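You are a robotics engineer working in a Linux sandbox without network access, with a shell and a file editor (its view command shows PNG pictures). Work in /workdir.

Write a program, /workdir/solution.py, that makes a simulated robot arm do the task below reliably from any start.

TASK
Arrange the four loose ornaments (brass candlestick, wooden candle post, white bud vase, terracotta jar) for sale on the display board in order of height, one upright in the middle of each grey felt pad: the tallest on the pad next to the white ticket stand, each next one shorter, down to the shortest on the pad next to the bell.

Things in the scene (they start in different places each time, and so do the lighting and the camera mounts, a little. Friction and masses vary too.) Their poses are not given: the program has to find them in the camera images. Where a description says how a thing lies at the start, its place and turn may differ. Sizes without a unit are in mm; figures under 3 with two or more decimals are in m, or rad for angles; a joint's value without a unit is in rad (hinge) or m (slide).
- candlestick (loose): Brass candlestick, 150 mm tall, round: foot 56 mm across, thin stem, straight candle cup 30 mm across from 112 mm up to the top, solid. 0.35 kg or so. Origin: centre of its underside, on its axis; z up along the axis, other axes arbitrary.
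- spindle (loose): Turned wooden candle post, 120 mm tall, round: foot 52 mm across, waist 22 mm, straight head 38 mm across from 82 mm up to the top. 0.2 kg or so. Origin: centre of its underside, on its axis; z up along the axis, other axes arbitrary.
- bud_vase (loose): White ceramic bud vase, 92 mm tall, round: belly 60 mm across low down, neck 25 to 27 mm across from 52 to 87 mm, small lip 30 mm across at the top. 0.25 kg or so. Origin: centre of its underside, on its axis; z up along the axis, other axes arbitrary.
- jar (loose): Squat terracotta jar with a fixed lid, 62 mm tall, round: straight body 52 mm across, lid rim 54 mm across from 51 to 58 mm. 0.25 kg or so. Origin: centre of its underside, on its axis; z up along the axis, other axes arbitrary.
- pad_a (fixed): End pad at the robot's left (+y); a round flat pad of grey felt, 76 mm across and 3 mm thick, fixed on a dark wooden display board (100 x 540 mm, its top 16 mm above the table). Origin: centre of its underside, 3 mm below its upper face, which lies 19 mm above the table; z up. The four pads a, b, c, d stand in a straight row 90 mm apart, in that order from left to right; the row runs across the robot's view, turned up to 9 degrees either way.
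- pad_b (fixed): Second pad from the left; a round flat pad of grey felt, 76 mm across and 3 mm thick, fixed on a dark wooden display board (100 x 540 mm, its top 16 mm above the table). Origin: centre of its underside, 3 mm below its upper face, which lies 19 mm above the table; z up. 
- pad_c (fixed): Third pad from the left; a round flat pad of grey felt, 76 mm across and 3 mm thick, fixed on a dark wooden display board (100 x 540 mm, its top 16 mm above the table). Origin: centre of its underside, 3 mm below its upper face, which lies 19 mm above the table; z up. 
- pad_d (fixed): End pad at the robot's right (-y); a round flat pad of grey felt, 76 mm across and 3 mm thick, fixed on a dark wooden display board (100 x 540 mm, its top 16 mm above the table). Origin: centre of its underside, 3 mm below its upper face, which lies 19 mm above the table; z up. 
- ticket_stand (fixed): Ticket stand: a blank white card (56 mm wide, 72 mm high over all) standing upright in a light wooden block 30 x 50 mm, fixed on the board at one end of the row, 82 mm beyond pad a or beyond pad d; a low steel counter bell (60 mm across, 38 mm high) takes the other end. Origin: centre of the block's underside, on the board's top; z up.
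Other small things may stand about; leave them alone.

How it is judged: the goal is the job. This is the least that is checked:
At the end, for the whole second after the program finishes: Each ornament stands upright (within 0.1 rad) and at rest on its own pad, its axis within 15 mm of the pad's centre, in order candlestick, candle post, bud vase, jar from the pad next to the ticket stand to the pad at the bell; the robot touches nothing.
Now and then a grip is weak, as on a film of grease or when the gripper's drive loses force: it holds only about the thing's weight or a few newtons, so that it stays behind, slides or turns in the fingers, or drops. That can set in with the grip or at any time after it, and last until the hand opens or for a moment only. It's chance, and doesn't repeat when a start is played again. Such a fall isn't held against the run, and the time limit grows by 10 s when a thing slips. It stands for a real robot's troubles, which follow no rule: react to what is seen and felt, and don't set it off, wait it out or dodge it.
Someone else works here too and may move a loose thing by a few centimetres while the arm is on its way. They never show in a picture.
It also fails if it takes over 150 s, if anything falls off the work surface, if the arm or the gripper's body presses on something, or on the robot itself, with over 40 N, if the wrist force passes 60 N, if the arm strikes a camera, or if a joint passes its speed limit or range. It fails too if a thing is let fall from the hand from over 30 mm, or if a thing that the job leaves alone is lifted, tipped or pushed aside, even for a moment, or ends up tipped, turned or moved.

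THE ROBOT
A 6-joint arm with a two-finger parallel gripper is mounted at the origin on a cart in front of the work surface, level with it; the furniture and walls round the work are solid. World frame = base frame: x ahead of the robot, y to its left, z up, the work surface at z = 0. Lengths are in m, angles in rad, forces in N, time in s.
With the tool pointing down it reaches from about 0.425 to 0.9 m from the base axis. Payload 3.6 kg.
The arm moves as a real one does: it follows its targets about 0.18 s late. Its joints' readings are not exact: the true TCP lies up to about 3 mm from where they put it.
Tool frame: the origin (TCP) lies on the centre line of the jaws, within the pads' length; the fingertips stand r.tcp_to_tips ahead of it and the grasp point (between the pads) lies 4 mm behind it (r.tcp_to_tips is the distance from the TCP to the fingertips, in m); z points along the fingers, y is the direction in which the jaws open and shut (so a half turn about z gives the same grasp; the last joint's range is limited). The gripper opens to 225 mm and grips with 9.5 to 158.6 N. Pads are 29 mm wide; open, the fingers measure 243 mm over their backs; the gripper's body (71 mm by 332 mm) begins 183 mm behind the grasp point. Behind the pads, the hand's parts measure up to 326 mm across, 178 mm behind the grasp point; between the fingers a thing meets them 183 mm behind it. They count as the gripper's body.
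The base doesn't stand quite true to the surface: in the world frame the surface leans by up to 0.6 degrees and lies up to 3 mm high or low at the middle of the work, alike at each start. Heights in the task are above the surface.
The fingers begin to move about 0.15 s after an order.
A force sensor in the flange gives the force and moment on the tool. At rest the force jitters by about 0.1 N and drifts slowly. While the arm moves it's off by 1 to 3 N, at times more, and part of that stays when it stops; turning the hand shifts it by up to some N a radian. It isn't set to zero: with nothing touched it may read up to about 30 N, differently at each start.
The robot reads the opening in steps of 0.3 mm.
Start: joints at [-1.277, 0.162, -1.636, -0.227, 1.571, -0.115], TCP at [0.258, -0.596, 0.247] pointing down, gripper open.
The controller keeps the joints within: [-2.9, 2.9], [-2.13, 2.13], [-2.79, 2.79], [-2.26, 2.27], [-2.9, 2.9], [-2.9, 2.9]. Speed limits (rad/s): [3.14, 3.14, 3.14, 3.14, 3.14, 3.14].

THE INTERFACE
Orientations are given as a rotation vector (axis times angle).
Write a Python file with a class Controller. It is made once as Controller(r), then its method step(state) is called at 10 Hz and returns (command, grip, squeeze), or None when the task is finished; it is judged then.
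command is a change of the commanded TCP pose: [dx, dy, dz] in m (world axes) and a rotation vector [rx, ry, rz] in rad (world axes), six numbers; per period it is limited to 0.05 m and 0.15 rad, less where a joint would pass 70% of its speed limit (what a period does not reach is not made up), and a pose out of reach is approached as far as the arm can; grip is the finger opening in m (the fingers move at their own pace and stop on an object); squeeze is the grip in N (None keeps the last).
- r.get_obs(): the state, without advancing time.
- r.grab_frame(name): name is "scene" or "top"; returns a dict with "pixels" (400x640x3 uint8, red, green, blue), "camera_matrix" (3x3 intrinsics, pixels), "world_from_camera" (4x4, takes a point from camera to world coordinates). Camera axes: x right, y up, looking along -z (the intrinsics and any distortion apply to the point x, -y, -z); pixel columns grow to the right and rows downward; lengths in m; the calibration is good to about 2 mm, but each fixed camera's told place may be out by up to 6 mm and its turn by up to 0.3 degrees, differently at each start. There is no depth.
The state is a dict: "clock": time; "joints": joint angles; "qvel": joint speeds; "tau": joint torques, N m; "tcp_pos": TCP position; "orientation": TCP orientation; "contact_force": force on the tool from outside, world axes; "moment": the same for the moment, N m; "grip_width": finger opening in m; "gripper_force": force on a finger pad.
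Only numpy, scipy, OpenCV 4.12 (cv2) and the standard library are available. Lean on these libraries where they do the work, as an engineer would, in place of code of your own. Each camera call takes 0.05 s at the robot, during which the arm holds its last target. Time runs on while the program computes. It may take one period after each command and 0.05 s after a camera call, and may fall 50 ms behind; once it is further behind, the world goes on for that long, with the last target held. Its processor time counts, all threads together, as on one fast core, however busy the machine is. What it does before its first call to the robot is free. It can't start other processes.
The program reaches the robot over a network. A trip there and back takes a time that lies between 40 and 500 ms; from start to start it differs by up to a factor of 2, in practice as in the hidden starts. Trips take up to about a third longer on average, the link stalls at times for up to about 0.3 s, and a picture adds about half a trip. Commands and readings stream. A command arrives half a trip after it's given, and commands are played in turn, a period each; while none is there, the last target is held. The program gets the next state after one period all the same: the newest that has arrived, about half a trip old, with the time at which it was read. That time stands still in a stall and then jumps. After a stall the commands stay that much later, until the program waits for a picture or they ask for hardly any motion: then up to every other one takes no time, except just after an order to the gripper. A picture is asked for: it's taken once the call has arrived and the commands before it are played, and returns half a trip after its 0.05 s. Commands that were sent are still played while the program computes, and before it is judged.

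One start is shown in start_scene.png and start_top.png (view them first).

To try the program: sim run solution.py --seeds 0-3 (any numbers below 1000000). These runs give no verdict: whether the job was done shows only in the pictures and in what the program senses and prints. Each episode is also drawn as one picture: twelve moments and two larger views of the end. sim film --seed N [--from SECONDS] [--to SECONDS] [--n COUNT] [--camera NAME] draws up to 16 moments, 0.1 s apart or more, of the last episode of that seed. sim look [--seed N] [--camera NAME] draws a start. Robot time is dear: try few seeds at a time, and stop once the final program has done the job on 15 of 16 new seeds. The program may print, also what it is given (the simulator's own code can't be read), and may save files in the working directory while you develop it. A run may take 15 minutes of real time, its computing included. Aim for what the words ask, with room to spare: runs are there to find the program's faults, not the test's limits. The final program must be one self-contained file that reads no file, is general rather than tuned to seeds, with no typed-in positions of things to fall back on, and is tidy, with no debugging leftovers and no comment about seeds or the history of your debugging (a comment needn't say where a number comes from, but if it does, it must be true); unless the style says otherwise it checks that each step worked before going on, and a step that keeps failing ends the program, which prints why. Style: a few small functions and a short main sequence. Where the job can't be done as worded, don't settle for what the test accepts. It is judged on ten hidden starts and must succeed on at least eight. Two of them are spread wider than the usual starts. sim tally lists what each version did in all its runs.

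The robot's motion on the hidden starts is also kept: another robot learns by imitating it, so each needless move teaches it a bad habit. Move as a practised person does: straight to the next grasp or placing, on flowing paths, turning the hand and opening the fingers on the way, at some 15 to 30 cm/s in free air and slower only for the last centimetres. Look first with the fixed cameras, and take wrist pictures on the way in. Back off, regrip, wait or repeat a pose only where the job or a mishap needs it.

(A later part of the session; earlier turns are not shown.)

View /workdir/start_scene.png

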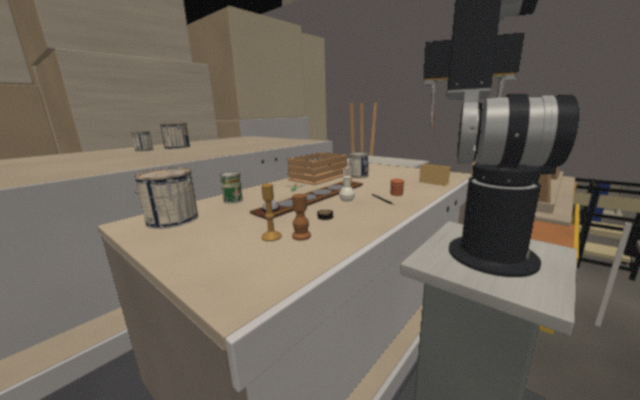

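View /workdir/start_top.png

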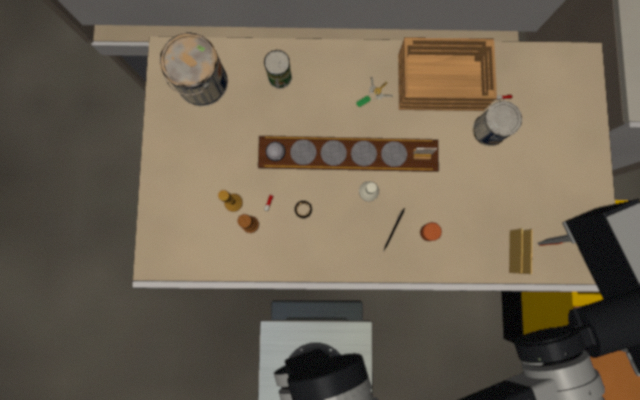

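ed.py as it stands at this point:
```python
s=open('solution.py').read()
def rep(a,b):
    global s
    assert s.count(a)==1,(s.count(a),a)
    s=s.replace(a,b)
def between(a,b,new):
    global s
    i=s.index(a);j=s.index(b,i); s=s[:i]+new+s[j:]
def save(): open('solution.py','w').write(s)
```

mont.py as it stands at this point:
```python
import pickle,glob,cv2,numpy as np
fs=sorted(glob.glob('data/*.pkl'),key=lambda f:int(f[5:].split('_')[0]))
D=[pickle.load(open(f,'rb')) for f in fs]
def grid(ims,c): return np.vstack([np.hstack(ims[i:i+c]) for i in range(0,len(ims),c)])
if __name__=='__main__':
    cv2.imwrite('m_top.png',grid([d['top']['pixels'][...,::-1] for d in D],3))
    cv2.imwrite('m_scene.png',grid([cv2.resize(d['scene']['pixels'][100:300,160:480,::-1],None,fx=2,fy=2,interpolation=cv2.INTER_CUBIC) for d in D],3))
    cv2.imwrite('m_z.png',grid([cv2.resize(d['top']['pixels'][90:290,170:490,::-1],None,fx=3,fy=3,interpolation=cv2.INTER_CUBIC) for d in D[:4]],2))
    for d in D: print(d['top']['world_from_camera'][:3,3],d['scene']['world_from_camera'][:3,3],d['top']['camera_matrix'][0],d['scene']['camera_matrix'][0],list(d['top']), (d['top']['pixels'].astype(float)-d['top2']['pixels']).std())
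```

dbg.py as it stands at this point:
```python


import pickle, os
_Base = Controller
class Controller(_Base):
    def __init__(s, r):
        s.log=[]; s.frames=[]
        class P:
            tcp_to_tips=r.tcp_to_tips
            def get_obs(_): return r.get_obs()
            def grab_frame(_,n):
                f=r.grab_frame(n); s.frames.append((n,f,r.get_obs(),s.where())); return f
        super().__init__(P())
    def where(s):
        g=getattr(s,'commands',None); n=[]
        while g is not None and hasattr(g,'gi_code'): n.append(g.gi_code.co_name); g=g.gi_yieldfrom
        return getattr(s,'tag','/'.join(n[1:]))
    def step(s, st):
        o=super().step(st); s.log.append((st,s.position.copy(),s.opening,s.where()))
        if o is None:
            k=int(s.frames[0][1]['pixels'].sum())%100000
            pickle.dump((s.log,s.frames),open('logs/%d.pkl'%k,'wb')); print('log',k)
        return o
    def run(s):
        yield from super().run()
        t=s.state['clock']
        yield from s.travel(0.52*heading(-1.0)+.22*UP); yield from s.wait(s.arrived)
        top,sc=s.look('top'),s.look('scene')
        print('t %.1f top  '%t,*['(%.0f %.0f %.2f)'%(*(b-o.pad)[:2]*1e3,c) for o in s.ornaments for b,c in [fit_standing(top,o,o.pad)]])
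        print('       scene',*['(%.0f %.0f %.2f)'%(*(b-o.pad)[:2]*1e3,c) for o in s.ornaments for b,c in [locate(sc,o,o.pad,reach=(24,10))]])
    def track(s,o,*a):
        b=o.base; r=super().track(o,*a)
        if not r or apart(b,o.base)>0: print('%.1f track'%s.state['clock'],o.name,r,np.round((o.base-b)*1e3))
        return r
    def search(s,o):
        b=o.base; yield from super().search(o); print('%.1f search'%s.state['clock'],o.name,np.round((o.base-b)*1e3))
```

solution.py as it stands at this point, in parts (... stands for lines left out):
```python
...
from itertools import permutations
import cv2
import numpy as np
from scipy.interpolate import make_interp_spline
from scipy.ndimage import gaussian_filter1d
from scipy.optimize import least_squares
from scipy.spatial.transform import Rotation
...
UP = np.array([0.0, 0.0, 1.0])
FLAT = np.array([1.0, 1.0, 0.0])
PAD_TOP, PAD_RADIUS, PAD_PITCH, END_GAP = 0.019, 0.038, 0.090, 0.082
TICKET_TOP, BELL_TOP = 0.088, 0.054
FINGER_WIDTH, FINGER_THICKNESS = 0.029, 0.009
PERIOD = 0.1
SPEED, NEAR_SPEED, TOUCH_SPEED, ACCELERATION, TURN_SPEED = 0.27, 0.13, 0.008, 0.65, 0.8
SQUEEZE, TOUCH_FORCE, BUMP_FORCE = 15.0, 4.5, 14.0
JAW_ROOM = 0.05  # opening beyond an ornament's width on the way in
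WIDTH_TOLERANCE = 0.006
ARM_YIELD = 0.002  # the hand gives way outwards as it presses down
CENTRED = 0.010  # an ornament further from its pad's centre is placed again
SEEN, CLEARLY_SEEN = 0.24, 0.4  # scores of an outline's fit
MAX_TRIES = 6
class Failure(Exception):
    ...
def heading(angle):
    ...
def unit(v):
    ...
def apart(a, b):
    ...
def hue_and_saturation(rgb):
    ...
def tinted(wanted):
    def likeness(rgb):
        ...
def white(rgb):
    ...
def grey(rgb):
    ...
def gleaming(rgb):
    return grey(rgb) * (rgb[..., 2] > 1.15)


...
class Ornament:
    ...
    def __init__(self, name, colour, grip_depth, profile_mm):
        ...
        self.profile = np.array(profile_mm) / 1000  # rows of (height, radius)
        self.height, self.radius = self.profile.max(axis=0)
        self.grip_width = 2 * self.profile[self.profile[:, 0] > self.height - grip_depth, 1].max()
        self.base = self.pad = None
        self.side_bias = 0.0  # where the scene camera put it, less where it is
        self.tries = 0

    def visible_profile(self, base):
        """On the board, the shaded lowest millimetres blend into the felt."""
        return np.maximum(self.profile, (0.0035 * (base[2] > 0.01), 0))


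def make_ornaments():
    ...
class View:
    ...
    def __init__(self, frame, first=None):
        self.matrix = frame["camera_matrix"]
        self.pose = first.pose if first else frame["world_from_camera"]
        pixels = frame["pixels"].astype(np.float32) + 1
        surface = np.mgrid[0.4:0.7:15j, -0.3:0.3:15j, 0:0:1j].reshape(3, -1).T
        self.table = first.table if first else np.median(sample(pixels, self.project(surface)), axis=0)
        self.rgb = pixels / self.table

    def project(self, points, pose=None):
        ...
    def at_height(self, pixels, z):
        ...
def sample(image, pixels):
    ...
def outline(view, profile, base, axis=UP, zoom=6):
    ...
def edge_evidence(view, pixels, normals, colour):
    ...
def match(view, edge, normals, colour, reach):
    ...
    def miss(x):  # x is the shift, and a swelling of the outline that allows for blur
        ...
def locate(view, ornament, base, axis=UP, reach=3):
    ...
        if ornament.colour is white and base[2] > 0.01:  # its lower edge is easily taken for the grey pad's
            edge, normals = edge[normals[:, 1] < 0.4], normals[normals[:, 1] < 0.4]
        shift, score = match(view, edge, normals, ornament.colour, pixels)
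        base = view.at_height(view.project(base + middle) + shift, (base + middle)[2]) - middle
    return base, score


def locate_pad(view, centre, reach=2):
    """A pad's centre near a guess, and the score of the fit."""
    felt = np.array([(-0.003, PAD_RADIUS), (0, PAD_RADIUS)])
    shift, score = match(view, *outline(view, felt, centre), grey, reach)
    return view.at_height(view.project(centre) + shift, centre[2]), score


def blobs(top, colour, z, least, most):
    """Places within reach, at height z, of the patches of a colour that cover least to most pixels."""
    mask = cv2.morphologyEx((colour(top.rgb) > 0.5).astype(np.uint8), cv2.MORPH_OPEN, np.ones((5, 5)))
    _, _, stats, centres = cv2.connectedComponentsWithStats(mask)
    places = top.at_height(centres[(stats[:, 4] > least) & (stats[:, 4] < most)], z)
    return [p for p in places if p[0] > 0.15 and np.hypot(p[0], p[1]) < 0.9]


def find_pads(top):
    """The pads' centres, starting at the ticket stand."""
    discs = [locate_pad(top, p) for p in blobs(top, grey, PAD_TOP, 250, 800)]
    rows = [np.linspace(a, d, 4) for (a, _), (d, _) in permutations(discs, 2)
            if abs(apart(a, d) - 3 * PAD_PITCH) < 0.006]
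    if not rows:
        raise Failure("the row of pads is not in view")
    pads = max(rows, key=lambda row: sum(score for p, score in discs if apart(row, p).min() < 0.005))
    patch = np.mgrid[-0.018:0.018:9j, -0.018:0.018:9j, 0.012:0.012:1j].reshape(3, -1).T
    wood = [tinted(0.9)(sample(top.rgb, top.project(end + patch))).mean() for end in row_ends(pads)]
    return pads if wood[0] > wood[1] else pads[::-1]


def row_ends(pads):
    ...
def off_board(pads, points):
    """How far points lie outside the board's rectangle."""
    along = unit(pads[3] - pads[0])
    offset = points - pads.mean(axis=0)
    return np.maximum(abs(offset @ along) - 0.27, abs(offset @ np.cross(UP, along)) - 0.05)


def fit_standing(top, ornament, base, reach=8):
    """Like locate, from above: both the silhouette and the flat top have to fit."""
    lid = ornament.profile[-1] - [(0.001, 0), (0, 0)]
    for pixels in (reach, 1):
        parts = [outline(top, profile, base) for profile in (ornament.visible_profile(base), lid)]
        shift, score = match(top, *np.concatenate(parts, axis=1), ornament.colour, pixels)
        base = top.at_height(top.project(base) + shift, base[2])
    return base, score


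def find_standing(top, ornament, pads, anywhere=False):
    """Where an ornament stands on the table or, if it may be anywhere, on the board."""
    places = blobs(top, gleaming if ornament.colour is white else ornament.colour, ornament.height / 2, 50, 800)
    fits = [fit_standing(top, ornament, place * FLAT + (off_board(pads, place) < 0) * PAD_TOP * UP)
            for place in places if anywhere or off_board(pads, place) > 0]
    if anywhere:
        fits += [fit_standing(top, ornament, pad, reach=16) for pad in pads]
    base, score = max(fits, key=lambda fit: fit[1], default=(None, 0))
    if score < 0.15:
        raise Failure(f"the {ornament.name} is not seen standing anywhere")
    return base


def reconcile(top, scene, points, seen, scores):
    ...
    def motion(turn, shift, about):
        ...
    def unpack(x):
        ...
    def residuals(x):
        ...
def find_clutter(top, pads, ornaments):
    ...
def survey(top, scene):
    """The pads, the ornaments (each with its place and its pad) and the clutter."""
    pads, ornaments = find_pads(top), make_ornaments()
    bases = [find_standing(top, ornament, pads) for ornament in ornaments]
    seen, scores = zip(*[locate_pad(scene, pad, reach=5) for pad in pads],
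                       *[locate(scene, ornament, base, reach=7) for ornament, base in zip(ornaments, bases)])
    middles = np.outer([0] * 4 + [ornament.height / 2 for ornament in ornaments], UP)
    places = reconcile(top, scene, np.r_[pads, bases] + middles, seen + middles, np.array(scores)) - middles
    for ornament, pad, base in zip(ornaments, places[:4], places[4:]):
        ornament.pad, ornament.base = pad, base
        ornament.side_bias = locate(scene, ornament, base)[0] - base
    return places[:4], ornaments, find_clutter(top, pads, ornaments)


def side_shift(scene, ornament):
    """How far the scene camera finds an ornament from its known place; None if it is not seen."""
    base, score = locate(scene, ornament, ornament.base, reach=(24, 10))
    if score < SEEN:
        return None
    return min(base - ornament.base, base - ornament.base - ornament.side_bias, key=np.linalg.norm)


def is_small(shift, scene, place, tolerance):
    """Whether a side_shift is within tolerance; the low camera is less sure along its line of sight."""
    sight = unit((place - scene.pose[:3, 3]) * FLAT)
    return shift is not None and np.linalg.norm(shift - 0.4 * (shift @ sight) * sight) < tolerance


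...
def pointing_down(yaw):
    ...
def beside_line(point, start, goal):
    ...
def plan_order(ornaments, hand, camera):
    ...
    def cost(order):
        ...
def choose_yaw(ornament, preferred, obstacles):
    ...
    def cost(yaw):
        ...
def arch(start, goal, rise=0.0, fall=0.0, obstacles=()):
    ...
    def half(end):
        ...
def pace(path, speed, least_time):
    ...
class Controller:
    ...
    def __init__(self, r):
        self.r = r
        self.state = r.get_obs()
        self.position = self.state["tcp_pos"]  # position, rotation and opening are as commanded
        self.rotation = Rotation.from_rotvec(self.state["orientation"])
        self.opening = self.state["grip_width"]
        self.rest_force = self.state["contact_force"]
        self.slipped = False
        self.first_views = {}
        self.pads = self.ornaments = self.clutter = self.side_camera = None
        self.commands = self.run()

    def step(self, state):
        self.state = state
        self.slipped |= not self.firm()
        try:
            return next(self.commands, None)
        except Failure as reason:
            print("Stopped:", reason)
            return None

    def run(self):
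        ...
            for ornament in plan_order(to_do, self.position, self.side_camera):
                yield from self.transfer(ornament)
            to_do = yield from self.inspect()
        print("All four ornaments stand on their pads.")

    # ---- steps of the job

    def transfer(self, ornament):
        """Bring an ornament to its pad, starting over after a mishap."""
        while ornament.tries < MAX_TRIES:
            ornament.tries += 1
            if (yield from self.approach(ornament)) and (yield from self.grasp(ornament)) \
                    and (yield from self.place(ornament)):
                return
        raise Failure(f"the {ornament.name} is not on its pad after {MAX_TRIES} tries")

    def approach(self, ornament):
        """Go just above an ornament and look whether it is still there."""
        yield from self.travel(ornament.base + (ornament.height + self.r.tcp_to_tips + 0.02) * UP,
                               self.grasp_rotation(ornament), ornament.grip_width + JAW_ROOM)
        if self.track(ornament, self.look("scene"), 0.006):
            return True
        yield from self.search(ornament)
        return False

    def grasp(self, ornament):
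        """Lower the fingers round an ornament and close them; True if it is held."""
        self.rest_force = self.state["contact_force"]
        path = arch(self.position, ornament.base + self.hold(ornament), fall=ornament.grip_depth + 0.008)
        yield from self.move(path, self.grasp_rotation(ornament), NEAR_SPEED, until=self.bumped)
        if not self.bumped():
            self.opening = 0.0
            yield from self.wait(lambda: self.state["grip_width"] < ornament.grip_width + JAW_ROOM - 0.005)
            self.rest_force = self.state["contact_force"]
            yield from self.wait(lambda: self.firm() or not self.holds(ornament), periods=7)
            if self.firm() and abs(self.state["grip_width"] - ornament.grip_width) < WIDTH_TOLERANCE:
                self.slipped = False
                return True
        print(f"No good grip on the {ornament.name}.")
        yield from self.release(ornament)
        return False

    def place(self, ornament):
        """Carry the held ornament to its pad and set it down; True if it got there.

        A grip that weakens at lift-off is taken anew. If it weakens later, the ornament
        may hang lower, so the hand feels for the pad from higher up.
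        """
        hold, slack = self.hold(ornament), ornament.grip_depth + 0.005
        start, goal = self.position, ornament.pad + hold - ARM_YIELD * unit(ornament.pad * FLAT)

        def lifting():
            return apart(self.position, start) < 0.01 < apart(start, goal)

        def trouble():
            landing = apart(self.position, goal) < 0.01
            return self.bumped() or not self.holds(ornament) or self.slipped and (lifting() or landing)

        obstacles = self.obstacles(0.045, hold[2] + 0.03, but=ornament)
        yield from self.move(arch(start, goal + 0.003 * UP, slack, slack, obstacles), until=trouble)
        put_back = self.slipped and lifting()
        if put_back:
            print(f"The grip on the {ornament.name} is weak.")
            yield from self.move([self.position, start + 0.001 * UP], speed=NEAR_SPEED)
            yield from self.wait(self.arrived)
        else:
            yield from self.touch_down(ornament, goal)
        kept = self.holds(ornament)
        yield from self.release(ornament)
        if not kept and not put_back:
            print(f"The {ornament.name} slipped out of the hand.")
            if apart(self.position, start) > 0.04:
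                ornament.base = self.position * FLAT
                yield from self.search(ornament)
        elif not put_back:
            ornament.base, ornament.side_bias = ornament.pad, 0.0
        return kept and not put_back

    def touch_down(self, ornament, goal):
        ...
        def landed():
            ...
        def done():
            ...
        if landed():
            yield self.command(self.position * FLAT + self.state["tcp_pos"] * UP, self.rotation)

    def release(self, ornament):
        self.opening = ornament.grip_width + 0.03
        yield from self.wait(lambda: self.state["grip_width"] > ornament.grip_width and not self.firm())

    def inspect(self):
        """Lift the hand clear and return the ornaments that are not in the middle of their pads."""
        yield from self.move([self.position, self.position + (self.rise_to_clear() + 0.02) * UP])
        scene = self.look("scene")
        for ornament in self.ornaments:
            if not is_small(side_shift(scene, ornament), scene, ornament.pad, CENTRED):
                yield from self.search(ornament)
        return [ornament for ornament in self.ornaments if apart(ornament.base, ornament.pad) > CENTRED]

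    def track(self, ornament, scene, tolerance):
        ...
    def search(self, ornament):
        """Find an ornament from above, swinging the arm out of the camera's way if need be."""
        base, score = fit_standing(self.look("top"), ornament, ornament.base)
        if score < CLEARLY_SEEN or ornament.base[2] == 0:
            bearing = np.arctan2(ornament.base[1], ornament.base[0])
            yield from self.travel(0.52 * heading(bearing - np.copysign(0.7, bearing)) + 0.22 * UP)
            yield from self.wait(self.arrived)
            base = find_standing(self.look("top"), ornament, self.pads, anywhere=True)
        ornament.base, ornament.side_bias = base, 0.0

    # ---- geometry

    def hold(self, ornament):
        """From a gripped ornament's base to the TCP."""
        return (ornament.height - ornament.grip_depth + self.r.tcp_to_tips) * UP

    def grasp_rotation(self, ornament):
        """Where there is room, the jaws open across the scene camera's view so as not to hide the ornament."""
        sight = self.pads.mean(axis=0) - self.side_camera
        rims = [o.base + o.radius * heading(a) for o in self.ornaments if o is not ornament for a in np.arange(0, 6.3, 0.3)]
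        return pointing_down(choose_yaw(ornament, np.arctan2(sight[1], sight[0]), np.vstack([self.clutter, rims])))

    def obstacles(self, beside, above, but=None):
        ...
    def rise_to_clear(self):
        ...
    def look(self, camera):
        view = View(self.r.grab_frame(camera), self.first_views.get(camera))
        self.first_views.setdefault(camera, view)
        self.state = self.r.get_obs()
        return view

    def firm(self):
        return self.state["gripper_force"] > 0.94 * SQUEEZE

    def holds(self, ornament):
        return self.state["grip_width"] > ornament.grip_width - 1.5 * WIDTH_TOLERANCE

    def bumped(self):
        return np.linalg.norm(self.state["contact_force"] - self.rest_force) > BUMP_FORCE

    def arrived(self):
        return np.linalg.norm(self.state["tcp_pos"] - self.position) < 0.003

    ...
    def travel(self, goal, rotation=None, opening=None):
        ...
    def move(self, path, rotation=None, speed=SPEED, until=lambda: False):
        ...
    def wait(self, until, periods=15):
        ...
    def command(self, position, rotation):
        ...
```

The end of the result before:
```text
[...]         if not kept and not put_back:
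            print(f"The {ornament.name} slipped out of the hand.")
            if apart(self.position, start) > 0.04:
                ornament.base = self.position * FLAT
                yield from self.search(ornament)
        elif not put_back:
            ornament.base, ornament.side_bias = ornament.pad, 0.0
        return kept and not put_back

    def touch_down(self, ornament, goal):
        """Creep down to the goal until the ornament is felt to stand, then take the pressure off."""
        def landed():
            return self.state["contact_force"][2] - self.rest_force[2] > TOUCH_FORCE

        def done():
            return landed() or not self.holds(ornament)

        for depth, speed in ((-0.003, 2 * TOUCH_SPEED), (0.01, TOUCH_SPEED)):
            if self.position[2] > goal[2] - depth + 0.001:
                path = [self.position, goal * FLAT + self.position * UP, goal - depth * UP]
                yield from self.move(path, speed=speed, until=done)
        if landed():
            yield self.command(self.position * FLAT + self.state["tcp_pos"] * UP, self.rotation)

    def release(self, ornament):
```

```bash
cd /workdir; python3 - <<'E'
from ed import *
between("    def place(","    def inspect(",'''    def carry(self, ornament):
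        """Carry the held ornament to just above its pad; True if it is still held.

        The heights are such that one that stays behind is not dragged over, and one that
        slides down in the fingers clears the board and cannot fall once it is over the pad.
        """
        goal = self.set_down_point(ornament) + (ornament.grip_depth - 0.005) * UP
        obstacles = self.obstacles(0.045, self.hold(ornament)[2] + 0.03, but=ornament)
        path = arch(self.position, goal, ornament.grip_depth + 0.005, 0.0, obstacles)
        yield from self.move(path, until=lambda: not self.holds(ornament))
        return self.holds(ornament) or (yield from self.recover(ornament))

    def set_down(self, ornament):
        """Lower the held ornament until it is felt to stand, and let go; True if that worked."""
        def done():
            return self.pressing() or not self.holds(ornament)

        goal, scene = self.set_down_point(ornament), self.look("scene")
        slide = slide_in_hand(scene, ornament, self.state["tcp_pos"] - self.hold(ornament))
        margin = 0.003 if slide < 0.008 else slide + 0.008
        if goal[2] + margin < self.position[2]:
            yield from self.move([self.position, goal + margin * UP], speed=NEAR_SPEED, until=done)
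        yield from self.move([self.position, goal - 0.012 * UP], speed=TOUCH_SPEED, until=done)
        if not (self.pressing() and self.holds(ornament)):
            return (yield from self.recover(ornament))
        yield from self.release(ornament)
        ornament.base, ornament.side_bias = ornament.pad, 0.0
        return True

    def release(self, ornament):
        """Take any pressure off and open the fingers."""
        if self.pressing():
            yield self.command(self.position * FLAT + self.state["tcp_pos"] * UP, self.rotation)
        self.opening = ornament.grip_width + 0.03
        yield from self.wait(lambda: self.state["grip_width"] > ornament.grip_width and not self.firm())

    def recover(self, ornament):
        """Open the hand after a slip and find the ornament again; False, as the step has failed."""
        print(f"The {ornament.name} slipped.")
        lost_at = self.state["tcp_pos"]
        yield from self.release(ornament)
        if apart(lost_at, ornament.base) > 0.02:
            ornament.base = on_surface(self.pads, lost_at)
            yield from self.search(ornament)
        return False

''')
between("    def transfer(","    def approach(",'''    def transfer(self, ornament):
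        """Bring an ornament to its pad, starting over when a step fails."""
        while not ornament.centred():
            if ornament.tries == MAX_TRIES:
                raise Failure(f"the {ornament.name} is not on its pad after {MAX_TRIES} tries")
            ornament.tries += 1
            for step in (self.approach, self.grasp, self.carry, self.set_down):
                if not (yield from step(ornament)):
                    break

''')
rep("    def visible_profile(",'''    def centred(self):
        return apart(self.base, self.pad) < CENTRED

    def visible_profile(''')
rep("if apart(ornament.base, ornament.pad) > CENTRED]","if not ornament.centred()]")
rep("        self.slipped = False\n        self.first","        self.first")
rep("        self.slipped |= not self.firm()\n","")
rep("                self.slipped = False\n","")
rep("    def bumped(self):",'''    def pressing(self):
        return self.state["contact_force"][2] - self.rest_force[2] > TOUCH_FORCE

    def bumped(self):''')
rep("def is_small(",'''def slide_in_hand(scene, ornament, base):
    """How far a held ornament hangs below where its base should be; the most it can if it is not seen."""
    down = view_of_drop = scene.project(base - ornament.grip_depth * UP) - scene.project(base)
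    edge, normals = outline(scene, ornament.profile, base)
    shift, score = match(scene, edge + down / 2, normals, ornament.colour, (4, down[1] / 2 + 2))
    return ornament.grip_depth * (0.5 + shift[1] / down[1] if score > SEEN else 1.0)


def is_small('''.replace("view_of_drop = ",""))
rep("def fit_standing(",'''def on_surface(pads, point):
    """The place under a point, on the table or on the board."""
    return point * FLAT + (off_board(pads, point) < 0) * PAD_TOP * UP


def fit_standing(''')
rep("place * FLAT + (off_board(pads, place) < 0) * PAD_TOP * UP)","on_surface(pads, place))")
rep("0.4:0.7:15j, -0.3:0.3:15j","0.28:0.55:15j, -0.45:0.45:25j")
rep('''        if self.track(ornament, self.look("scene"), 0.006):
            return True
        yield from self.search(ornament)
        return False
''','''        if self.track(ornament, self.look("scene"), 0.006) or self.just_found is ornament:
            self.just_found = None
            return True
        print(f"The {ornament.name} is not seen where it was.")
        yield from self.search(ornament)
        return False
''')
rep("        ornament.base, ornament.side_bias = base, 0.0\n","        ornament.base, ornament.side_bias, self.just_found = base, 0.0, ornament\n")
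rep("self.side_camera = None","self.side_camera = self.just_found = None")
save()
E
cat > dbg0.py <<'E'

_sl=slide_in_hand
SL=[]
def slide_in_hand(*a):
    r=_sl(*a); SL.append('%s %.0f'%(a[1].name[-4:],r*1e3)); return r
E
sed -i "s/print('log',k)/print('log',k,'slides',SL)/" dbg.py
cat solution.py dbg0.py dbg.py slide.py > dev_slide.py; sim run dev_slide.py --seeds 10-11 | grep -v drawn; cat solution.py dbg0.py dbg.py > dev.py; sim run dev.py --seeds 21,24-34 | grep -v drawn
```

```text
seed 10: stopped at 3.68 s: the program stopped with an error, or used up its computing time (3.68 s, 0.23 s of it while the program computed)
  peaks (forces smoothed over 0.04 s; joint_speed as a share of its limit): {'wrist_N': 2.66, 'joint_speed': 0.19}
  printed:
    Traceback (most recent call last):
      File "/workdir/dev_slide.py", line 662, in step
        o=super().step(st); s.log.append((st,s.position.copy(),s.opening,s.where()))
      File "/workdir/dev_slide.py", line 429, in step
        return next(self.commands, None)
      File "/workdir/dev_slide.py", line 668, in run
        yield from super().run()
      File "/workdir/dev_slide.py", line 441, in run
        yield from self.transfer(ornament)
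      File "/workdir/dev_slide.py", line 454, in transfer
        if not (yield from step(ornament)):
                ^^^^^^^^^^^^^^^^^^^^^^^^^
      File "/workdir/dev_slide.py", line 490, in carry
        goal = self.set_down_point(ornament) + (ornament.grip_depth - 0.005) * UP
               ^^^^^^^^^^^^^^^^^^^
    AttributeError: 'Controller' object has no attribute 'set_down_point'
seed 11: stopped at 5.09 s: the program stopped with an error, or used up its computing time (5.09 s, 0.23 s of it while the program computed)
  peaks (forces smoothed over 0.04 s; joint_speed as a share of its limit): {'wrist_N': 2.31, 'joint_speed': 0.2}
  printed:
    Traceback (most recent call last):
      File "/workdir/dev_slide.py", line 662, in step
        o=super().step(st); s.log.append((st,s.position.copy(),s.opening,s.where()))
      File "/workdir/dev_slide.py", line 429, in step
        return next(self.commands, None)
      File "/workdir/dev_slide.py", line 668, in run
        yield from super().run()
      File "/workdir/dev_slide.py", line 441, in run
        yield from self.transfer(ornament)
      File "/workdir/dev_slide.py", line 454, in transfer
        if not (yield from step(ornament)):
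                ^^^^^^^^^^^^^^^^^^^^^^^^^
      File "/workdir/dev_slide.py", line 490, in carry
        goal = self.set_down_point(ornament) + (ornament.grip_depth - 0.005) * UP
               ^^^^^^^^^^^^^^^^^^^
    AttributeError: 'Controller' object has no attribute 'set_down_point'
2 run
seed 21: stopped at 5.04 s: the program stopped with an error, or used up its computing time (5.04 s, 0.28 s of it while the program computed)
  peaks (forces smoothed over 0.04 s; joint_speed as a share of its limit): {'wrist_N': 2.35, 'joint_speed': 0.19}
  printed:
    Traceback (most recent call last):
      File "/workdir/dev.py", line 662, in step
        o=super().step(st); s.log.append((st,s.position.copy(),s.opening,s.where()))
      File "/workdir/dev.py", line 429, in step
        return next(self.commands, None)
      File "/workdir/dev.py", line 668, in run
        yield from super().run()
      File "/workdir/dev.py", line 441, in run
        yield from self.transfer(ornament)
      File "/workdir/dev.py", line 454, in transfer
        if not (yield from step(ornament)):
                ^^^^^^^^^^^^^^^^^^^^^^^^^
      File "/workdir/dev.py", line 490, in carry
        goal = self.set_down_point(ornament) + (ornament.grip_depth - 0.005) * UP
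               ^^^^^^^^^^^^^^^^^^^
    AttributeError: 'Controller' object has no attribute 'set_down_point'
seed 24: stopped at 4.12 s: the program stopped with an error, or used up its computing time (4.12 s, 0.28 s of it while the program computed)
  peaks (forces smoothed over 0.04 s; joint_speed as a share of its limit): {'wrist_N': 2.83, 'joint_speed': 0.23}; upsets: ['candlestick was moved 35 mm at 2.1 s']
  printed:
    Traceback (most recent call last):
      File "/workdir/dev.py", line 662, in step
        o=super().step(st); s.log.append((st,s.position.copy(),s.opening,s.where()))
      File "/workdir/dev.py", line 429, in step
        return next(self.commands, None)
      File "/workdir/dev.py", line 668, in run
        yield from super().run()
      File "/workdir/dev.py", line 441, in run
        yield from self.transfer(ornament)
      File "/workdir/dev.py", line 454, in transfer
        if not (yield from step(ornament)):
                ^^^^^^^^^^^^^^^^^^^^^^^^^
      File "/workdir/dev.py", line 490, in carry
        goal = self.set_down_point(ornament) + (ornament.grip_depth - 0.005) * UP
               ^^^^^^^^^^^^^^^^^^^
    AttributeError: 'Controller' object has no attribute 'set_down_point'
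seed 25: stopped at 5.00 s: the program stopped with an error, or used up its computing time (5.0 s, 0.24 s of it while the program computed)
  peaks (forces smoothed over 0.04 s; joint_speed as a share of its limit): {'wrist_N': 2.45, 'joint_speed': 0.16}
  printed:
    Traceback (most recent call last):
      File "/workdir/dev.py", line 662, in step
        o=super().step(st); s.log.append((st,s.position.copy(),s.opening,s.where()))
      File "/workdir/dev.py", line 429, in step
        return next(self.commands, None)
      File "/workdir/dev.py", line 668, in run
        yield from super().run()
      File "/workdir/dev.py", line 441, in run
        yield from self.transfer(ornament)
      File "/workdir/dev.py", line 454, in transfer
        if not (yield from step(ornament)):
                ^^^^^^^^^^^^^^^^^^^^^^^^^
      File "/workdir/dev.py", line 490, in carry
        goal = self.set_down_point(ornament) + (ornament.grip_depth - 0.005) * UP
               ^^^^^^^^^^^^^^^^^^^
    AttributeError: 'Controller' object has no attribute 'set_down_point'
seed 26: ran (1.92 s, 0.11 s of it while the program computed)
  peaks (forces smoothed over 0.04 s; joint_speed as a share of its limit): {'wrist_N': 0.29, 'joint_speed': 0.0}
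  printed:
    Stopped: the bud vase is not seen standing anywhere
    log 6237 slides []
seed 27: stopped at 4.84 s: the program stopped with an error, or used up its computing time (4.84 s, 0.24 s of it while the program computed)
  peaks (forces smoothed over 0.04 s; joint_speed as a share of its limit): {'wrist_N': 2.78, 'joint_speed': 0.16}; upsets: ['candlestick was moved 32 mm at 2.1 s']
  printed:
    Traceback (most recent call last):
      File "/workdir/dev.py", line 662, in step
        o=super().step(st); s.log.append((st,s.position.copy(),s.opening,s.where()))
      File "/workdir/dev.py", line 429, in step
        return next(self.commands, None)
      File "/workdir/dev.py", line 668, in run
        yield from super().run()
      File "/workdir/dev.py", line 441, in run
        yield from self.transfer(ornament)
      File "/workdir/dev.py", line 454, in transfer
        if not (yield from step(ornament)):
                ^^^^^^^^^^^^^^^^^^^^^^^^^
      File "/workdir/dev.py", line 490, in carry
        goal = self.set_down_point(ornament) + (ornament.grip_depth - 0.005) * UP
               ^^^^^^^^^^^^^^^^^^^
    AttributeError: 'Controller' object has no attribute 'set_down_point'
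    3.1 track candlestick True [-27.  19.   0.]
seed 28: stopped at 3.93 s: the program stopped with an error, or used up its computing time (3.93 s, 0.27 s of it while the program computed)
  peaks (forces smoothed over 0.04 s; joint_speed as a share of its limit): {'wrist_N': 2.61, 'joint_speed': 0.19}
  printed:
    Traceback (most recent call last):
      File "/workdir/dev.py", line 662, in step
        o=super().step(st); s.log.append((st,s.position.copy(),s.opening,s.where()))
      File "/workdir/dev.py", line 429, in step
        return next(self.commands, None)
      File "/workdir/dev.py", line 668, in run
        yield from super().run()
      File "/workdir/dev.py", line 441, in run
        yield from self.transfer(ornament)
      File "/workdir/dev.py", line 454, in transfer
        if not (yield from step(ornament)):
                ^^^^^^^^^^^^^^^^^^^^^^^^^
      File "/workdir/dev.py", line 490, in carry
        goal = self.set_down_point(ornament) + (ornament.grip_depth - 0.005) * UP
               ^^^^^^^^^^^^^^^^^^^
    AttributeError: 'Controller' object has no attribute 'set_down_point'
seed 29: stopped at 3.81 s: the program stopped with an error, or used up its computing time (3.81 s, 0.26 s of it while the program computed)
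  peaks (forces smoothed over 0.04 s; joint_speed as a share of its limit): {'wrist_N': 2.75, 'joint_speed': 0.2}
  printed:
    Traceback (most recent call last):
      File "/workdir/dev.py", line 662, in step
        o=super().step(st); s.log.append((st,s.position.copy(),s.opening,s.where()))
      File "/workdir/dev.py", line 429, in step
        return next(self.commands, None)
      File "/workdir/dev.py", line 668, in run
        yield from super().run()
      File "/workdir/dev.py", line 441, in run
        yield from self.transfer(ornament)
      File "/workdir/dev.py", line 454, in transfer
        if not (yield from step(ornament)):
                ^^^^^^^^^^^^^^^^^^^^^^^^^
      File "/workdir/dev.py", line 490, in carry
        goal = self.set_down_point(ornament) + (ornament.grip_depth - 0.005) * UP
               ^^^^^^^^^^^^^^^^^^^
    AttributeError: 'Controller' object has no attribute 'set_down_point'
seed 30: stopped at 4.69 s: the program stopped with an error, or used up its computing time (4.69 s, 0.28 s of it while the program computed)
  peaks (forces smoothed over 0.04 s; joint_speed as a share of its limit): {'wrist_N': 2.15, 'joint_speed': 0.17}
  printed:
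    Traceback (most recent call last):
      File "/workdir/dev.py", line 662, in step
        o=super().step(st); s.log.append((st,s.position.copy(),s.opening,s.where()))
      File "/workdir/dev.py", line 429, in step
        return next(self.commands, None)
      File "/workdir/dev.py", line 668, in run
        yield from super().run()
      File "/workdir/dev.py", line 441, in run
        yield from self.transfer(ornament)
      File "/workdir/dev.py", line 454, in transfer
        if not (yield from step(ornament)):
                ^^^^^^^^^^^^^^^^^^^^^^^^^
      File "/workdir/dev.py", line 490, in carry
        goal = self.set_down_point(ornament) + (ornament.grip_depth - 0.005) * UP
               ^^^^^^^^^^^^^^^^^^^
    AttributeError: 'Controller' object has no attribute 'set_down_point'
seed 31: stopped at 3.85 s: the program stopped with an error, or used up its computing time (3.85 s, 0.24 s of it while the program computed)
  peaks (forces smoothed over 0.04 s; joint_speed as a share of its limit): {'wrist_N': 3.23, 'joint_speed': 0.18}
  printed:
    Traceback (most recent call last):
      File "/workdir/dev.py", line 662, in step
        o=super().step(st); s.log.append((st,s.position.copy(),s.opening,s.where()))
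      File "/workdir/dev.py", line 429, in step
        return next(self.commands, None)
      File "/workdir/dev.py", line 668, in run
        yield from super().run()
      File "/workdir/dev.py", line 441, in run
        yield from self.transfer(ornament)
      File "/workdir/dev.py", line 454, in transfer
        if not (yield from step(ornament)):
                ^^^^^^^^^^^^^^^^^^^^^^^^^
      File "/workdir/dev.py", line 490, in carry
        goal = self.set_down_point(ornament) + (ornament.grip_depth - 0.005) * UP
               ^^^^^^^^^^^^^^^^^^^
    AttributeError: 'Controller' object has no attribute 'set_down_point'
seed 32: stopped at 4.20 s: the program stopped with an error, or used up its computing time (4.2 s, 0.25 s of it while the program computed)
  peaks (forces smoothed over 0.04 s; joint_speed as a share of its limit): {'wrist_N': 2.36, 'joint_speed': 0.17}
  printed:
    Traceback (most recent call last):
      File "/workdir/dev.py", line 662, in step
        o=super().step(st); s.log.append((st,s.position.copy(),s.opening,s.where()))
      File "/workdir/dev.py", line 429, in step
        return next(self.commands, None)
      File "/workdir/dev.py", line 668, in run
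        yield from super().run()
      File "/workdir/dev.py", line 441, in run
        yield from self.transfer(ornament)
      File "/workdir/dev.py", line 454, in transfer
        if not (yield from step(ornament)):
                ^^^^^^^^^^^^^^^^^^^^^^^^^
      File "/workdir/dev.py", line 490, in carry
        goal = self.set_down_point(ornament) + (ornament.grip_depth - 0.005) * UP
               ^^^^^^^^^^^^^^^^^^^
    AttributeError: 'Controller' object has no attribute 'set_down_point'
seed 33: stopped at 4.29 s: the program stopped with an error, or used up its computing time (4.29 s, 0.23 s of it while the program computed)
  peaks (forces smoothed over 0.04 s; joint_speed as a share of its limit): {'wrist_N': 2.18, 'joint_speed': 0.26}
  printed:
    Traceback (most recent call last):
      File "/workdir/dev.py", line 662, in step
        o=super().step(st); s.log.append((st,s.position.copy(),s.opening,s.where()))
      File "/workdir/dev.py", line 429, in step
        return next(self.commands, None)
      File "/workdir/dev.py", line 668, in run
        yield from super().run()
      File "/workdir/dev.py", line 441, in run
        yield from self.transfer(ornament)
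      File "/workdir/dev.py", line 454, in transfer
        if not (yield from step(ornament)):
                ^^^^^^^^^^^^^^^^^^^^^^^^^
      File "/workdir/dev.py", line 490, in carry
        goal = self.set_down_point(ornament) + (ornament.grip_depth - 0.005) * UP
               ^^^^^^^^^^^^^^^^^^^
    AttributeError: 'Controller' object has no attribute 'set_down_point'
seed 34: stopped at 4.20 s: the program stopped with an error, or used up its computing time (4.2 s, 0.28 s of it while the program computed)
  peaks (forces smoothed over 0.04 s; joint_speed as a share of its limit): {'wrist_N': 2.4, 'joint_speed': 0.18}
  printed:
    Traceback (most recent call last):
      File "/workdir/dev.py", line 662, in step
        o=super().step(st); s.log.append((st,s.position.copy(),s.opening,s.where()))
      File "/workdir/dev.py", line 429, in step
        return next(self.commands, None)
      File "/workdir/dev.py", line 668, in run
        yield from super().run()
      File "/workdir/dev.py", line 441, in run
        yield from self.transfer(ornament)
      File "/workdir/dev.py", line 454, in transfer
        if not (yield from step(ornament)):
                ^^^^^^^^^^^^^^^^^^^^^^^^^
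      File "/workdir/dev.py", line 490, in carry
        goal = self.set_down_point(ornament) + (ornament.grip_depth - 0.005) * UP
               ^^^^^^^^^^^^^^^^^^^
    AttributeError: 'Controller' object has no attribute 'set_down_point'
12 run
```

```bash
cd /workdir; python3 - <<'E'
from ed import *
rep("    def grasp_rotation(",'''    def set_down_point(self, ornament):
        return ornament.pad + self.hold(ornament) - ARM_YIELD * unit(ornament.pad * FLAT)

    def grasp_rotation(''')
save()
import pickle,glob
from solution import *
np.set_printoptions(suppress=True,linewidth=200,precision=2)
for f in glob.glob('logs/*.pkl'):
    fr=pickle.load(open(f,'rb'))[1];top=View(fr[0][1]);pads=find_pads(top);o=make_ornaments()[2]
    F=sorted([fit_standing(top,o,p*FLAT) for p in blobs(top,grey,o.height/2,50,800) if off_board(pads,p)>0],key=lambda f:-f[1])
    print(f,*[(round(float(s),2),sample(top.rgb,top.project(np.array([b+o.height*UP])))[0].round(2).astype(float)) for b,s in F[:2]])
fr=pickle.load(open('logs/6237.pkl','rb'))[1]
cv2.imwrite('z.png',cv2.resize(np.hstack([fr[0][1]['pixels'][60:300,130:550],fr[1][1]['pixels'][60:300,150:500]])[...,::-1],None,fx=2.5,fy=2.5,interpolation=2))
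E
```

View /workdir/z.png

```text
logs/94347.pkl (0.61, array([1.25, 1.35, 1.53])) (0.23, array([0.38, 0.41, 0.47]))
logs/23239.pkl (0.54, array([1.26, 1.36, 1.55])) (0.25, array([0.97, 0.97, 0.96]))
logs/31045.pkl (0.63, array([1.25, 1.34, 1.53])) (0.32, array([0.49, 0.53, 0.6 ]))
logs/40676.pkl (0.47, array([1.23, 1.31, 1.47])) (0.36, array([0.48, 0.52, 0.59]))
logs/56157.pkl (0.52, array([1.17, 1.27, 1.37])) (0.28, array([0.4 , 0.44, 0.51]))
logs/66814.pkl (0.48, array([1.26, 1.36, 1.55])) (0.17, array([0.33, 0.38, 0.46]))
logs/66788.pkl (0.45, array([1.26, 1.36, 1.55])) (0.1, array([0.92, 0.94, 0.98]))
logs/72063.pkl (0.56, array([1.24, 1.32, 1.44])) (0.34, array([0.37, 0.39, 0.46]))
logs/39852.pkl (0.49, array([1.22, 1.3 , 1.39])) (0.17, array([0.47, 0.51, 0.58]))
logs/67634.pkl (0.32, array([1.26, 1.36, 1.55])) (0.13, array([0.33, 0.37, 0.46]))
logs/39945.pkl (0.55, array([1.25, 1.35, 1.46])) (0.16, array([0.95, 0.97, 0.98]))
logs/24559.pkl (0.56, array([1.26, 1.36, 1.55])) (0.31, array([0.41, 0.44, 0.5 ]))
logs/67381.pkl (0.49, array([1.26, 1.37, 1.56])) (0.11, array([0.9 , 0.92, 0.95]))
logs/50296.pkl (0.56, array([1.26, 1.36, 1.52])) (0.12, array([0.87, 0.9 , 0.94]))
logs/24060.pkl (0.56, array([1.26, 1.36, 1.57])) (0.17, array([0.33, 0.36, 0.46]))
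logs/99289.pkl (0.56, array([1.25, 1.34, 1.52])) (0.32, array([0.55, 0.59, 0.65]))
logs/50022.pkl (0.54, array([1.21, 1.29, 1.43])) (0.27, array([0.33, 0.36, 0.42]))
logs/79102.pkl (0.54, array([1.25, 1.34, 1.42])) (0.14, array([0.88, 0.91, 0.95]))
logs/89709.pkl (0.59, array([1.19, 1.23, 1.36])) (0.31, array([0.78, 0.84, 0.94]))
logs/57598.pkl (0.56, array([1.18, 1.21, 1.33])) (0.16, array([0.46, 0.47, 0.49]))
logs/65671.pkl (0.57, array([1.21, 1.29, 1.38])) (0.19, array([0.27, 0.29, 0.34]))
logs/53613.pkl (0.59, array([1.21, 1.28, 1.35])) (0.25, array([0.37, 0.39, 0.46]))
logs/51654.pkl (0.59, array([1.26, 1.36, 1.56])) (0.25, array([0.35, 0.38, 0.44]))
logs/6237.pkl (0.25, array([0.42, 0.45, 0.51])) (0.14, array([0.5 , 0.55, 0.66]))
```

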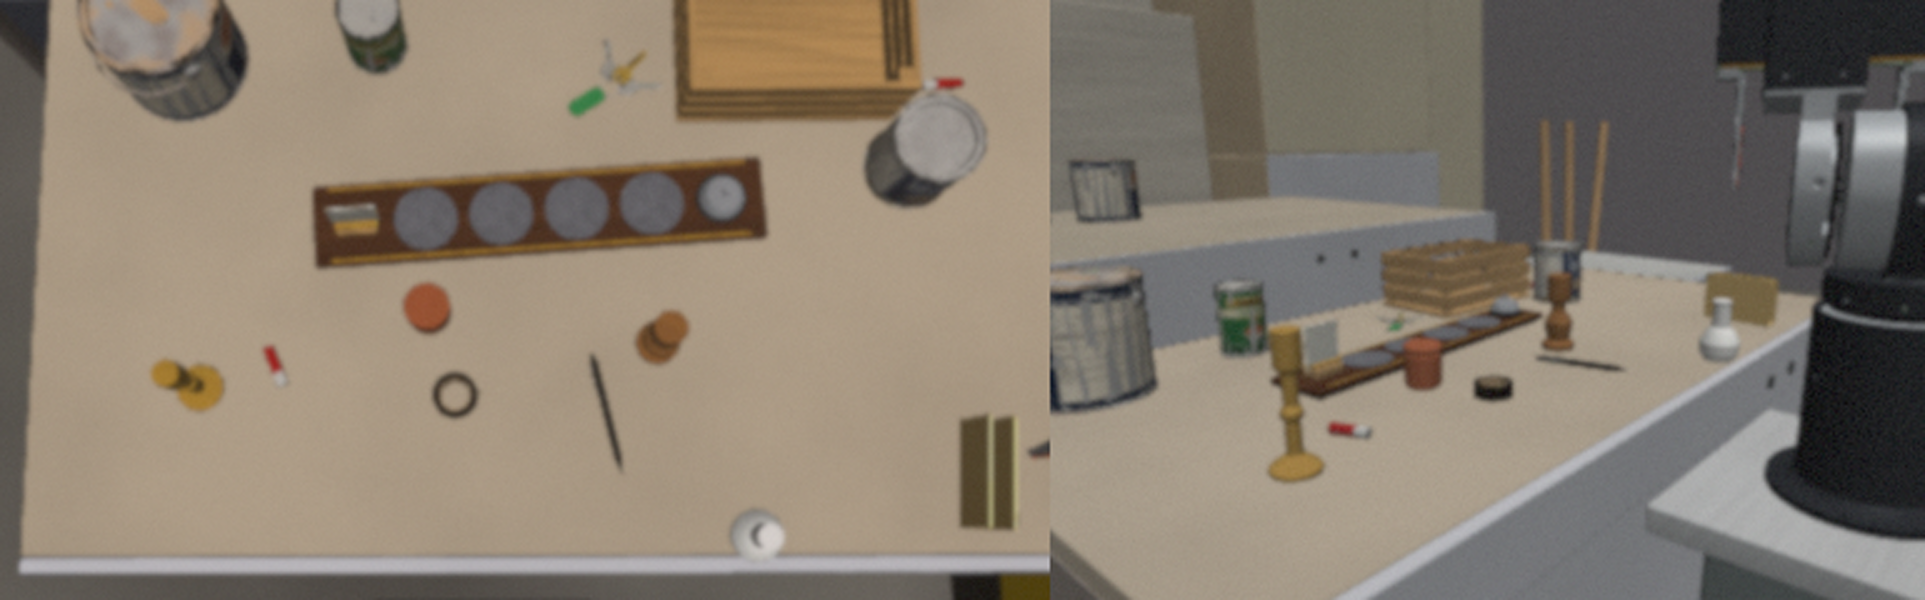

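```bash
cd /workdir; python3 - <<'E'
from ed import *
between("def blobs(","def find_pads(",'''def spots(top, colour, z, size):
    """Places within reach, at height z, of the spots of a colour (size in pixels), the clearest first."""
    mask = colour(top.rgb).astype(np.float32)
    response = cv2.GaussianBlur(mask, None, size / 4) - cv2.GaussianBlur(mask, None, size / 2)
    peaks = (response == cv2.dilate(response, np.ones((size, size)))) & (response > 0.12)
    places = top.at_height(np.argwhere(peaks)[np.argsort(-response[peaks]), ::-1], z)
    return [p for p in places if p[0] > 0.15 and np.hypot(p[0], p[1]) < 0.9]


''')
rep("blobs(top, grey, PAD_TOP, 250, 800)","spots(top, grey, PAD_TOP, 27)[:10]")
rep("def locate_pad(view, centre, reach=2)","def locate_pad(view, centre, reach=5)")
rep("locate_pad(scene, pad, reach=5)","locate_pad(scene, pad)")
between("    places = blobs(","    if score < 0.15",'''    lid_colour = gleaming if ornament.colour is white else ornament.colour
    places = [p for p in spots(top, lid_colour, ornament.height / 2, 17) if anywhere or off_board(pads, p) > 0]
    fits = [fit_standing(top, ornament, on_surface(pads, place)) for place in places[:6]]
    if anywhere:
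        fits += [fit_standing(top, ornament, pad, reach=16) for pad in pads]
    lids = [lid_colour(sample(top.rgb, top.project(base + [ornament.height * UP])))[0] for base, _ in fits]
    base, score = max((fit for fit, lid in zip(fits, lids) if lid > 0), key=lambda fit: fit[1], default=(None, 0))
''')
rep("(rgb[..., 2] > 1.15)","(rgb[..., 0] > 1.06)")
rep("if score < 0.15:","if score < 0.2:")
save()
E
cat > t8.py <<'E'
import pickle,glob,time
import solution
from solution import *
from mont import D
np.set_printoptions(suppress=True,linewidth=200,precision=2)
F=[(d['top'],d['scene']) for d in D]+[[x[1] for x in pickle.load(open(f,'rb'))[1][:2]] for f in glob.glob('logs/*.pkl')]
F={int(f[0]['pixels'].sum())%100000:f for f in F}
fs=solution.fit_standing;S={}
def spy(t,o,*a,**k):
    r=fs(t,o,*a,**k);S.setdefault(o.name,[]).append(r);return r
solution.fit_standing=spy
for k,(a,b) in F.items():
    S.clear();t=time.time();top,sc=View(a),View(b);pads,O,_=survey(top,sc);t=time.time()-t
    print(k,'%.2f'%t,*[np.array([max(s for p,s in S[o.name] if apart(p,o.base)<.015),max([s for p,s in S[o.name] if apart(p,o.base)>.015],default=0)]) for o in O],np.array([locate(sc,o,o.base)[1] for o in O]),np.array([apart(o.base,0) for o in O]).min().round(3))
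E
python3 t8.py;  cat solution.py dbg0.py dbg.py > dev.py; sim run dev.py --seeds 26 | grep -v drawn
```

```text
72063 0.40 [0.64 0.32] [0.69 0.14] [0.56 0.1 ] [0.64 0.  ] [0.68 0.73 0.49 0.54] 0.451
56157 0.40 [0.68 0.26] [0.66 0.25] [0.53 0.14] [0.59 0.09] [0.61 0.75 0.42 0.64] 0.47
39852 0.37 [0.62 0.3 ] [0.65 0.  ] [0.48 0.1 ] [0.56 0.  ] [0.45 0.72 0.49 0.38] 0.446
57598 0.44 [0.62 0.34] [0.6  0.15] [0.56 0.11] [0.58 0.35] [0.54 0.64 0.58 0.57] 0.466
66788 0.42 [0.58 0.23] [0.58 0.21] [0.45 0.27] [0.54 0.  ] [0.37 0.69 0.53 0.48] 0.432
24559 0.37 [0.59 0.2 ] [0.62 0.2 ] [0.55 0.14] [0.55 0.  ] [0.59 0.63 0.38 0.63] 0.502
67634 0.37 [0.65 0.19] [0.65 0.  ] [0.32 0.23] [0.57 0.  ] [0.65 0.71 0.53 0.61] 0.455
31045 0.39 [0.62 0.19] [0.63 0.19] [0.62 0.22] [0.6 0. ] [0.54 0.74 0.59 0.68] 0.515
65671 0.42 [0.56 0.31] [0.63 0.21] [0.57 0.18] [0.54 0.  ] [0.59 0.66 0.55 0.61] 0.418
65024 0.37 [0.58 0.28] [0.68 0.14] [0.49 0.29] [0.63 0.07] [0.58 0.71 0.45 0.6 ] 0.421
24060 0.41 [0.65 0.21] [0.55 0.21] [0.56 0.28] [0.64 0.  ] [0.67 0.6  0.55 0.61] 0.432
66814 0.45 [0.6  0.29] [0.56 0.24] [0.48 0.1 ] [0.6  0.16] [0.48 0.65 0.5  0.65] 0.421
94347 0.41 [0.58 0.27] [0.56 0.  ] [0.61 0.27] [0.6  0.14] [0.63 0.69 0.61 0.56] 0.455
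23239 0.39 [0.67 0.2 ] [0.57 0.19] [0.53 0.25] [0.56 0.12] [0.61 0.39 0.66 0.64] 0.447
40676 0.39 [0.65 0.27] [0.65 0.  ] [0.47 0.25] [0.57 0.  ] [0.6  0.72 0.59 0.65] 0.459
39945 0.40 [0.6  0.28] [0.64 0.15] [0.54 0.1 ] [0.67 0.07] [0.63 0.53 0.6  0.51] 0.434
67381 0.41 [0.55 0.2 ] [0.69 0.18] [0.49 0.1 ] [0.63 0.15] [0.63 0.73 0.58 0.67] 0.449
50296 0.37 [0.67 0.22] [0.66 0.  ] [0.56 0.17] [0.58 0.14] [0.65 0.6  0.63 0.52] 0.491
99289 0.33 [0.69 0.29] [0.62 0.08] [0.53 0.08] [0.64 0.18] [0.65 0.67 0.56 0.61] 0.458
50022 0.35 [0.61 0.27] [0.62 0.  ] [0.53 0.16] [0.53 0.  ] [0.47 0.62 0.55 0.6 ] 0.511
79102 0.38 [0.63 0.23] [0.65 0.19] [0.53 0.22] [0.57 0.  ] [0.7  0.71 0.55 0.56] 0.44
89709 0.37 [0.65 0.29] [0.6 0.1] [0.59 0.16] [0.57 0.24] [0.47 0.59 0.35 0.63] 0.454
53613 0.35 [0.58 0.26] [0.62 0.  ] [0.59 0.11] [0.59 0.  ] [0.56 0.72 0.58 0.61] 0.419
51654 0.36 [0.57 0.19] [0.65 0.  ] [0.58 0.11] [0.58 0.17] [0.64 0.68 0.53 0.56] 0.473
6237 0.31 [0.66 0.22] [0.62 0.  ] [0.44 0.17] [0.58 0.  ] [0.68 0.67 0.57 0.52] 0.423
seed 26: ran (40.03 s, 0.53 s of it while the program computed)
  peaks (forces smoothed over 0.04 s; joint_speed as a share of its limit): {'wrist_N': 17.56, 'joint_speed': 0.3}
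  printed:
    All four ornaments stand on their pads.
    t 35.1 top   (0 1 0.71) (1 2 0.64) (1 5 0.67) (3 2 0.49)
           scene (2 2 0.70) (2 3 0.46) (9 -4 0.69) (1 6 0.56)
    log 6237 slides ['tick -13', 'jar -2', 'post -3', 'vase -1']
1 run
```

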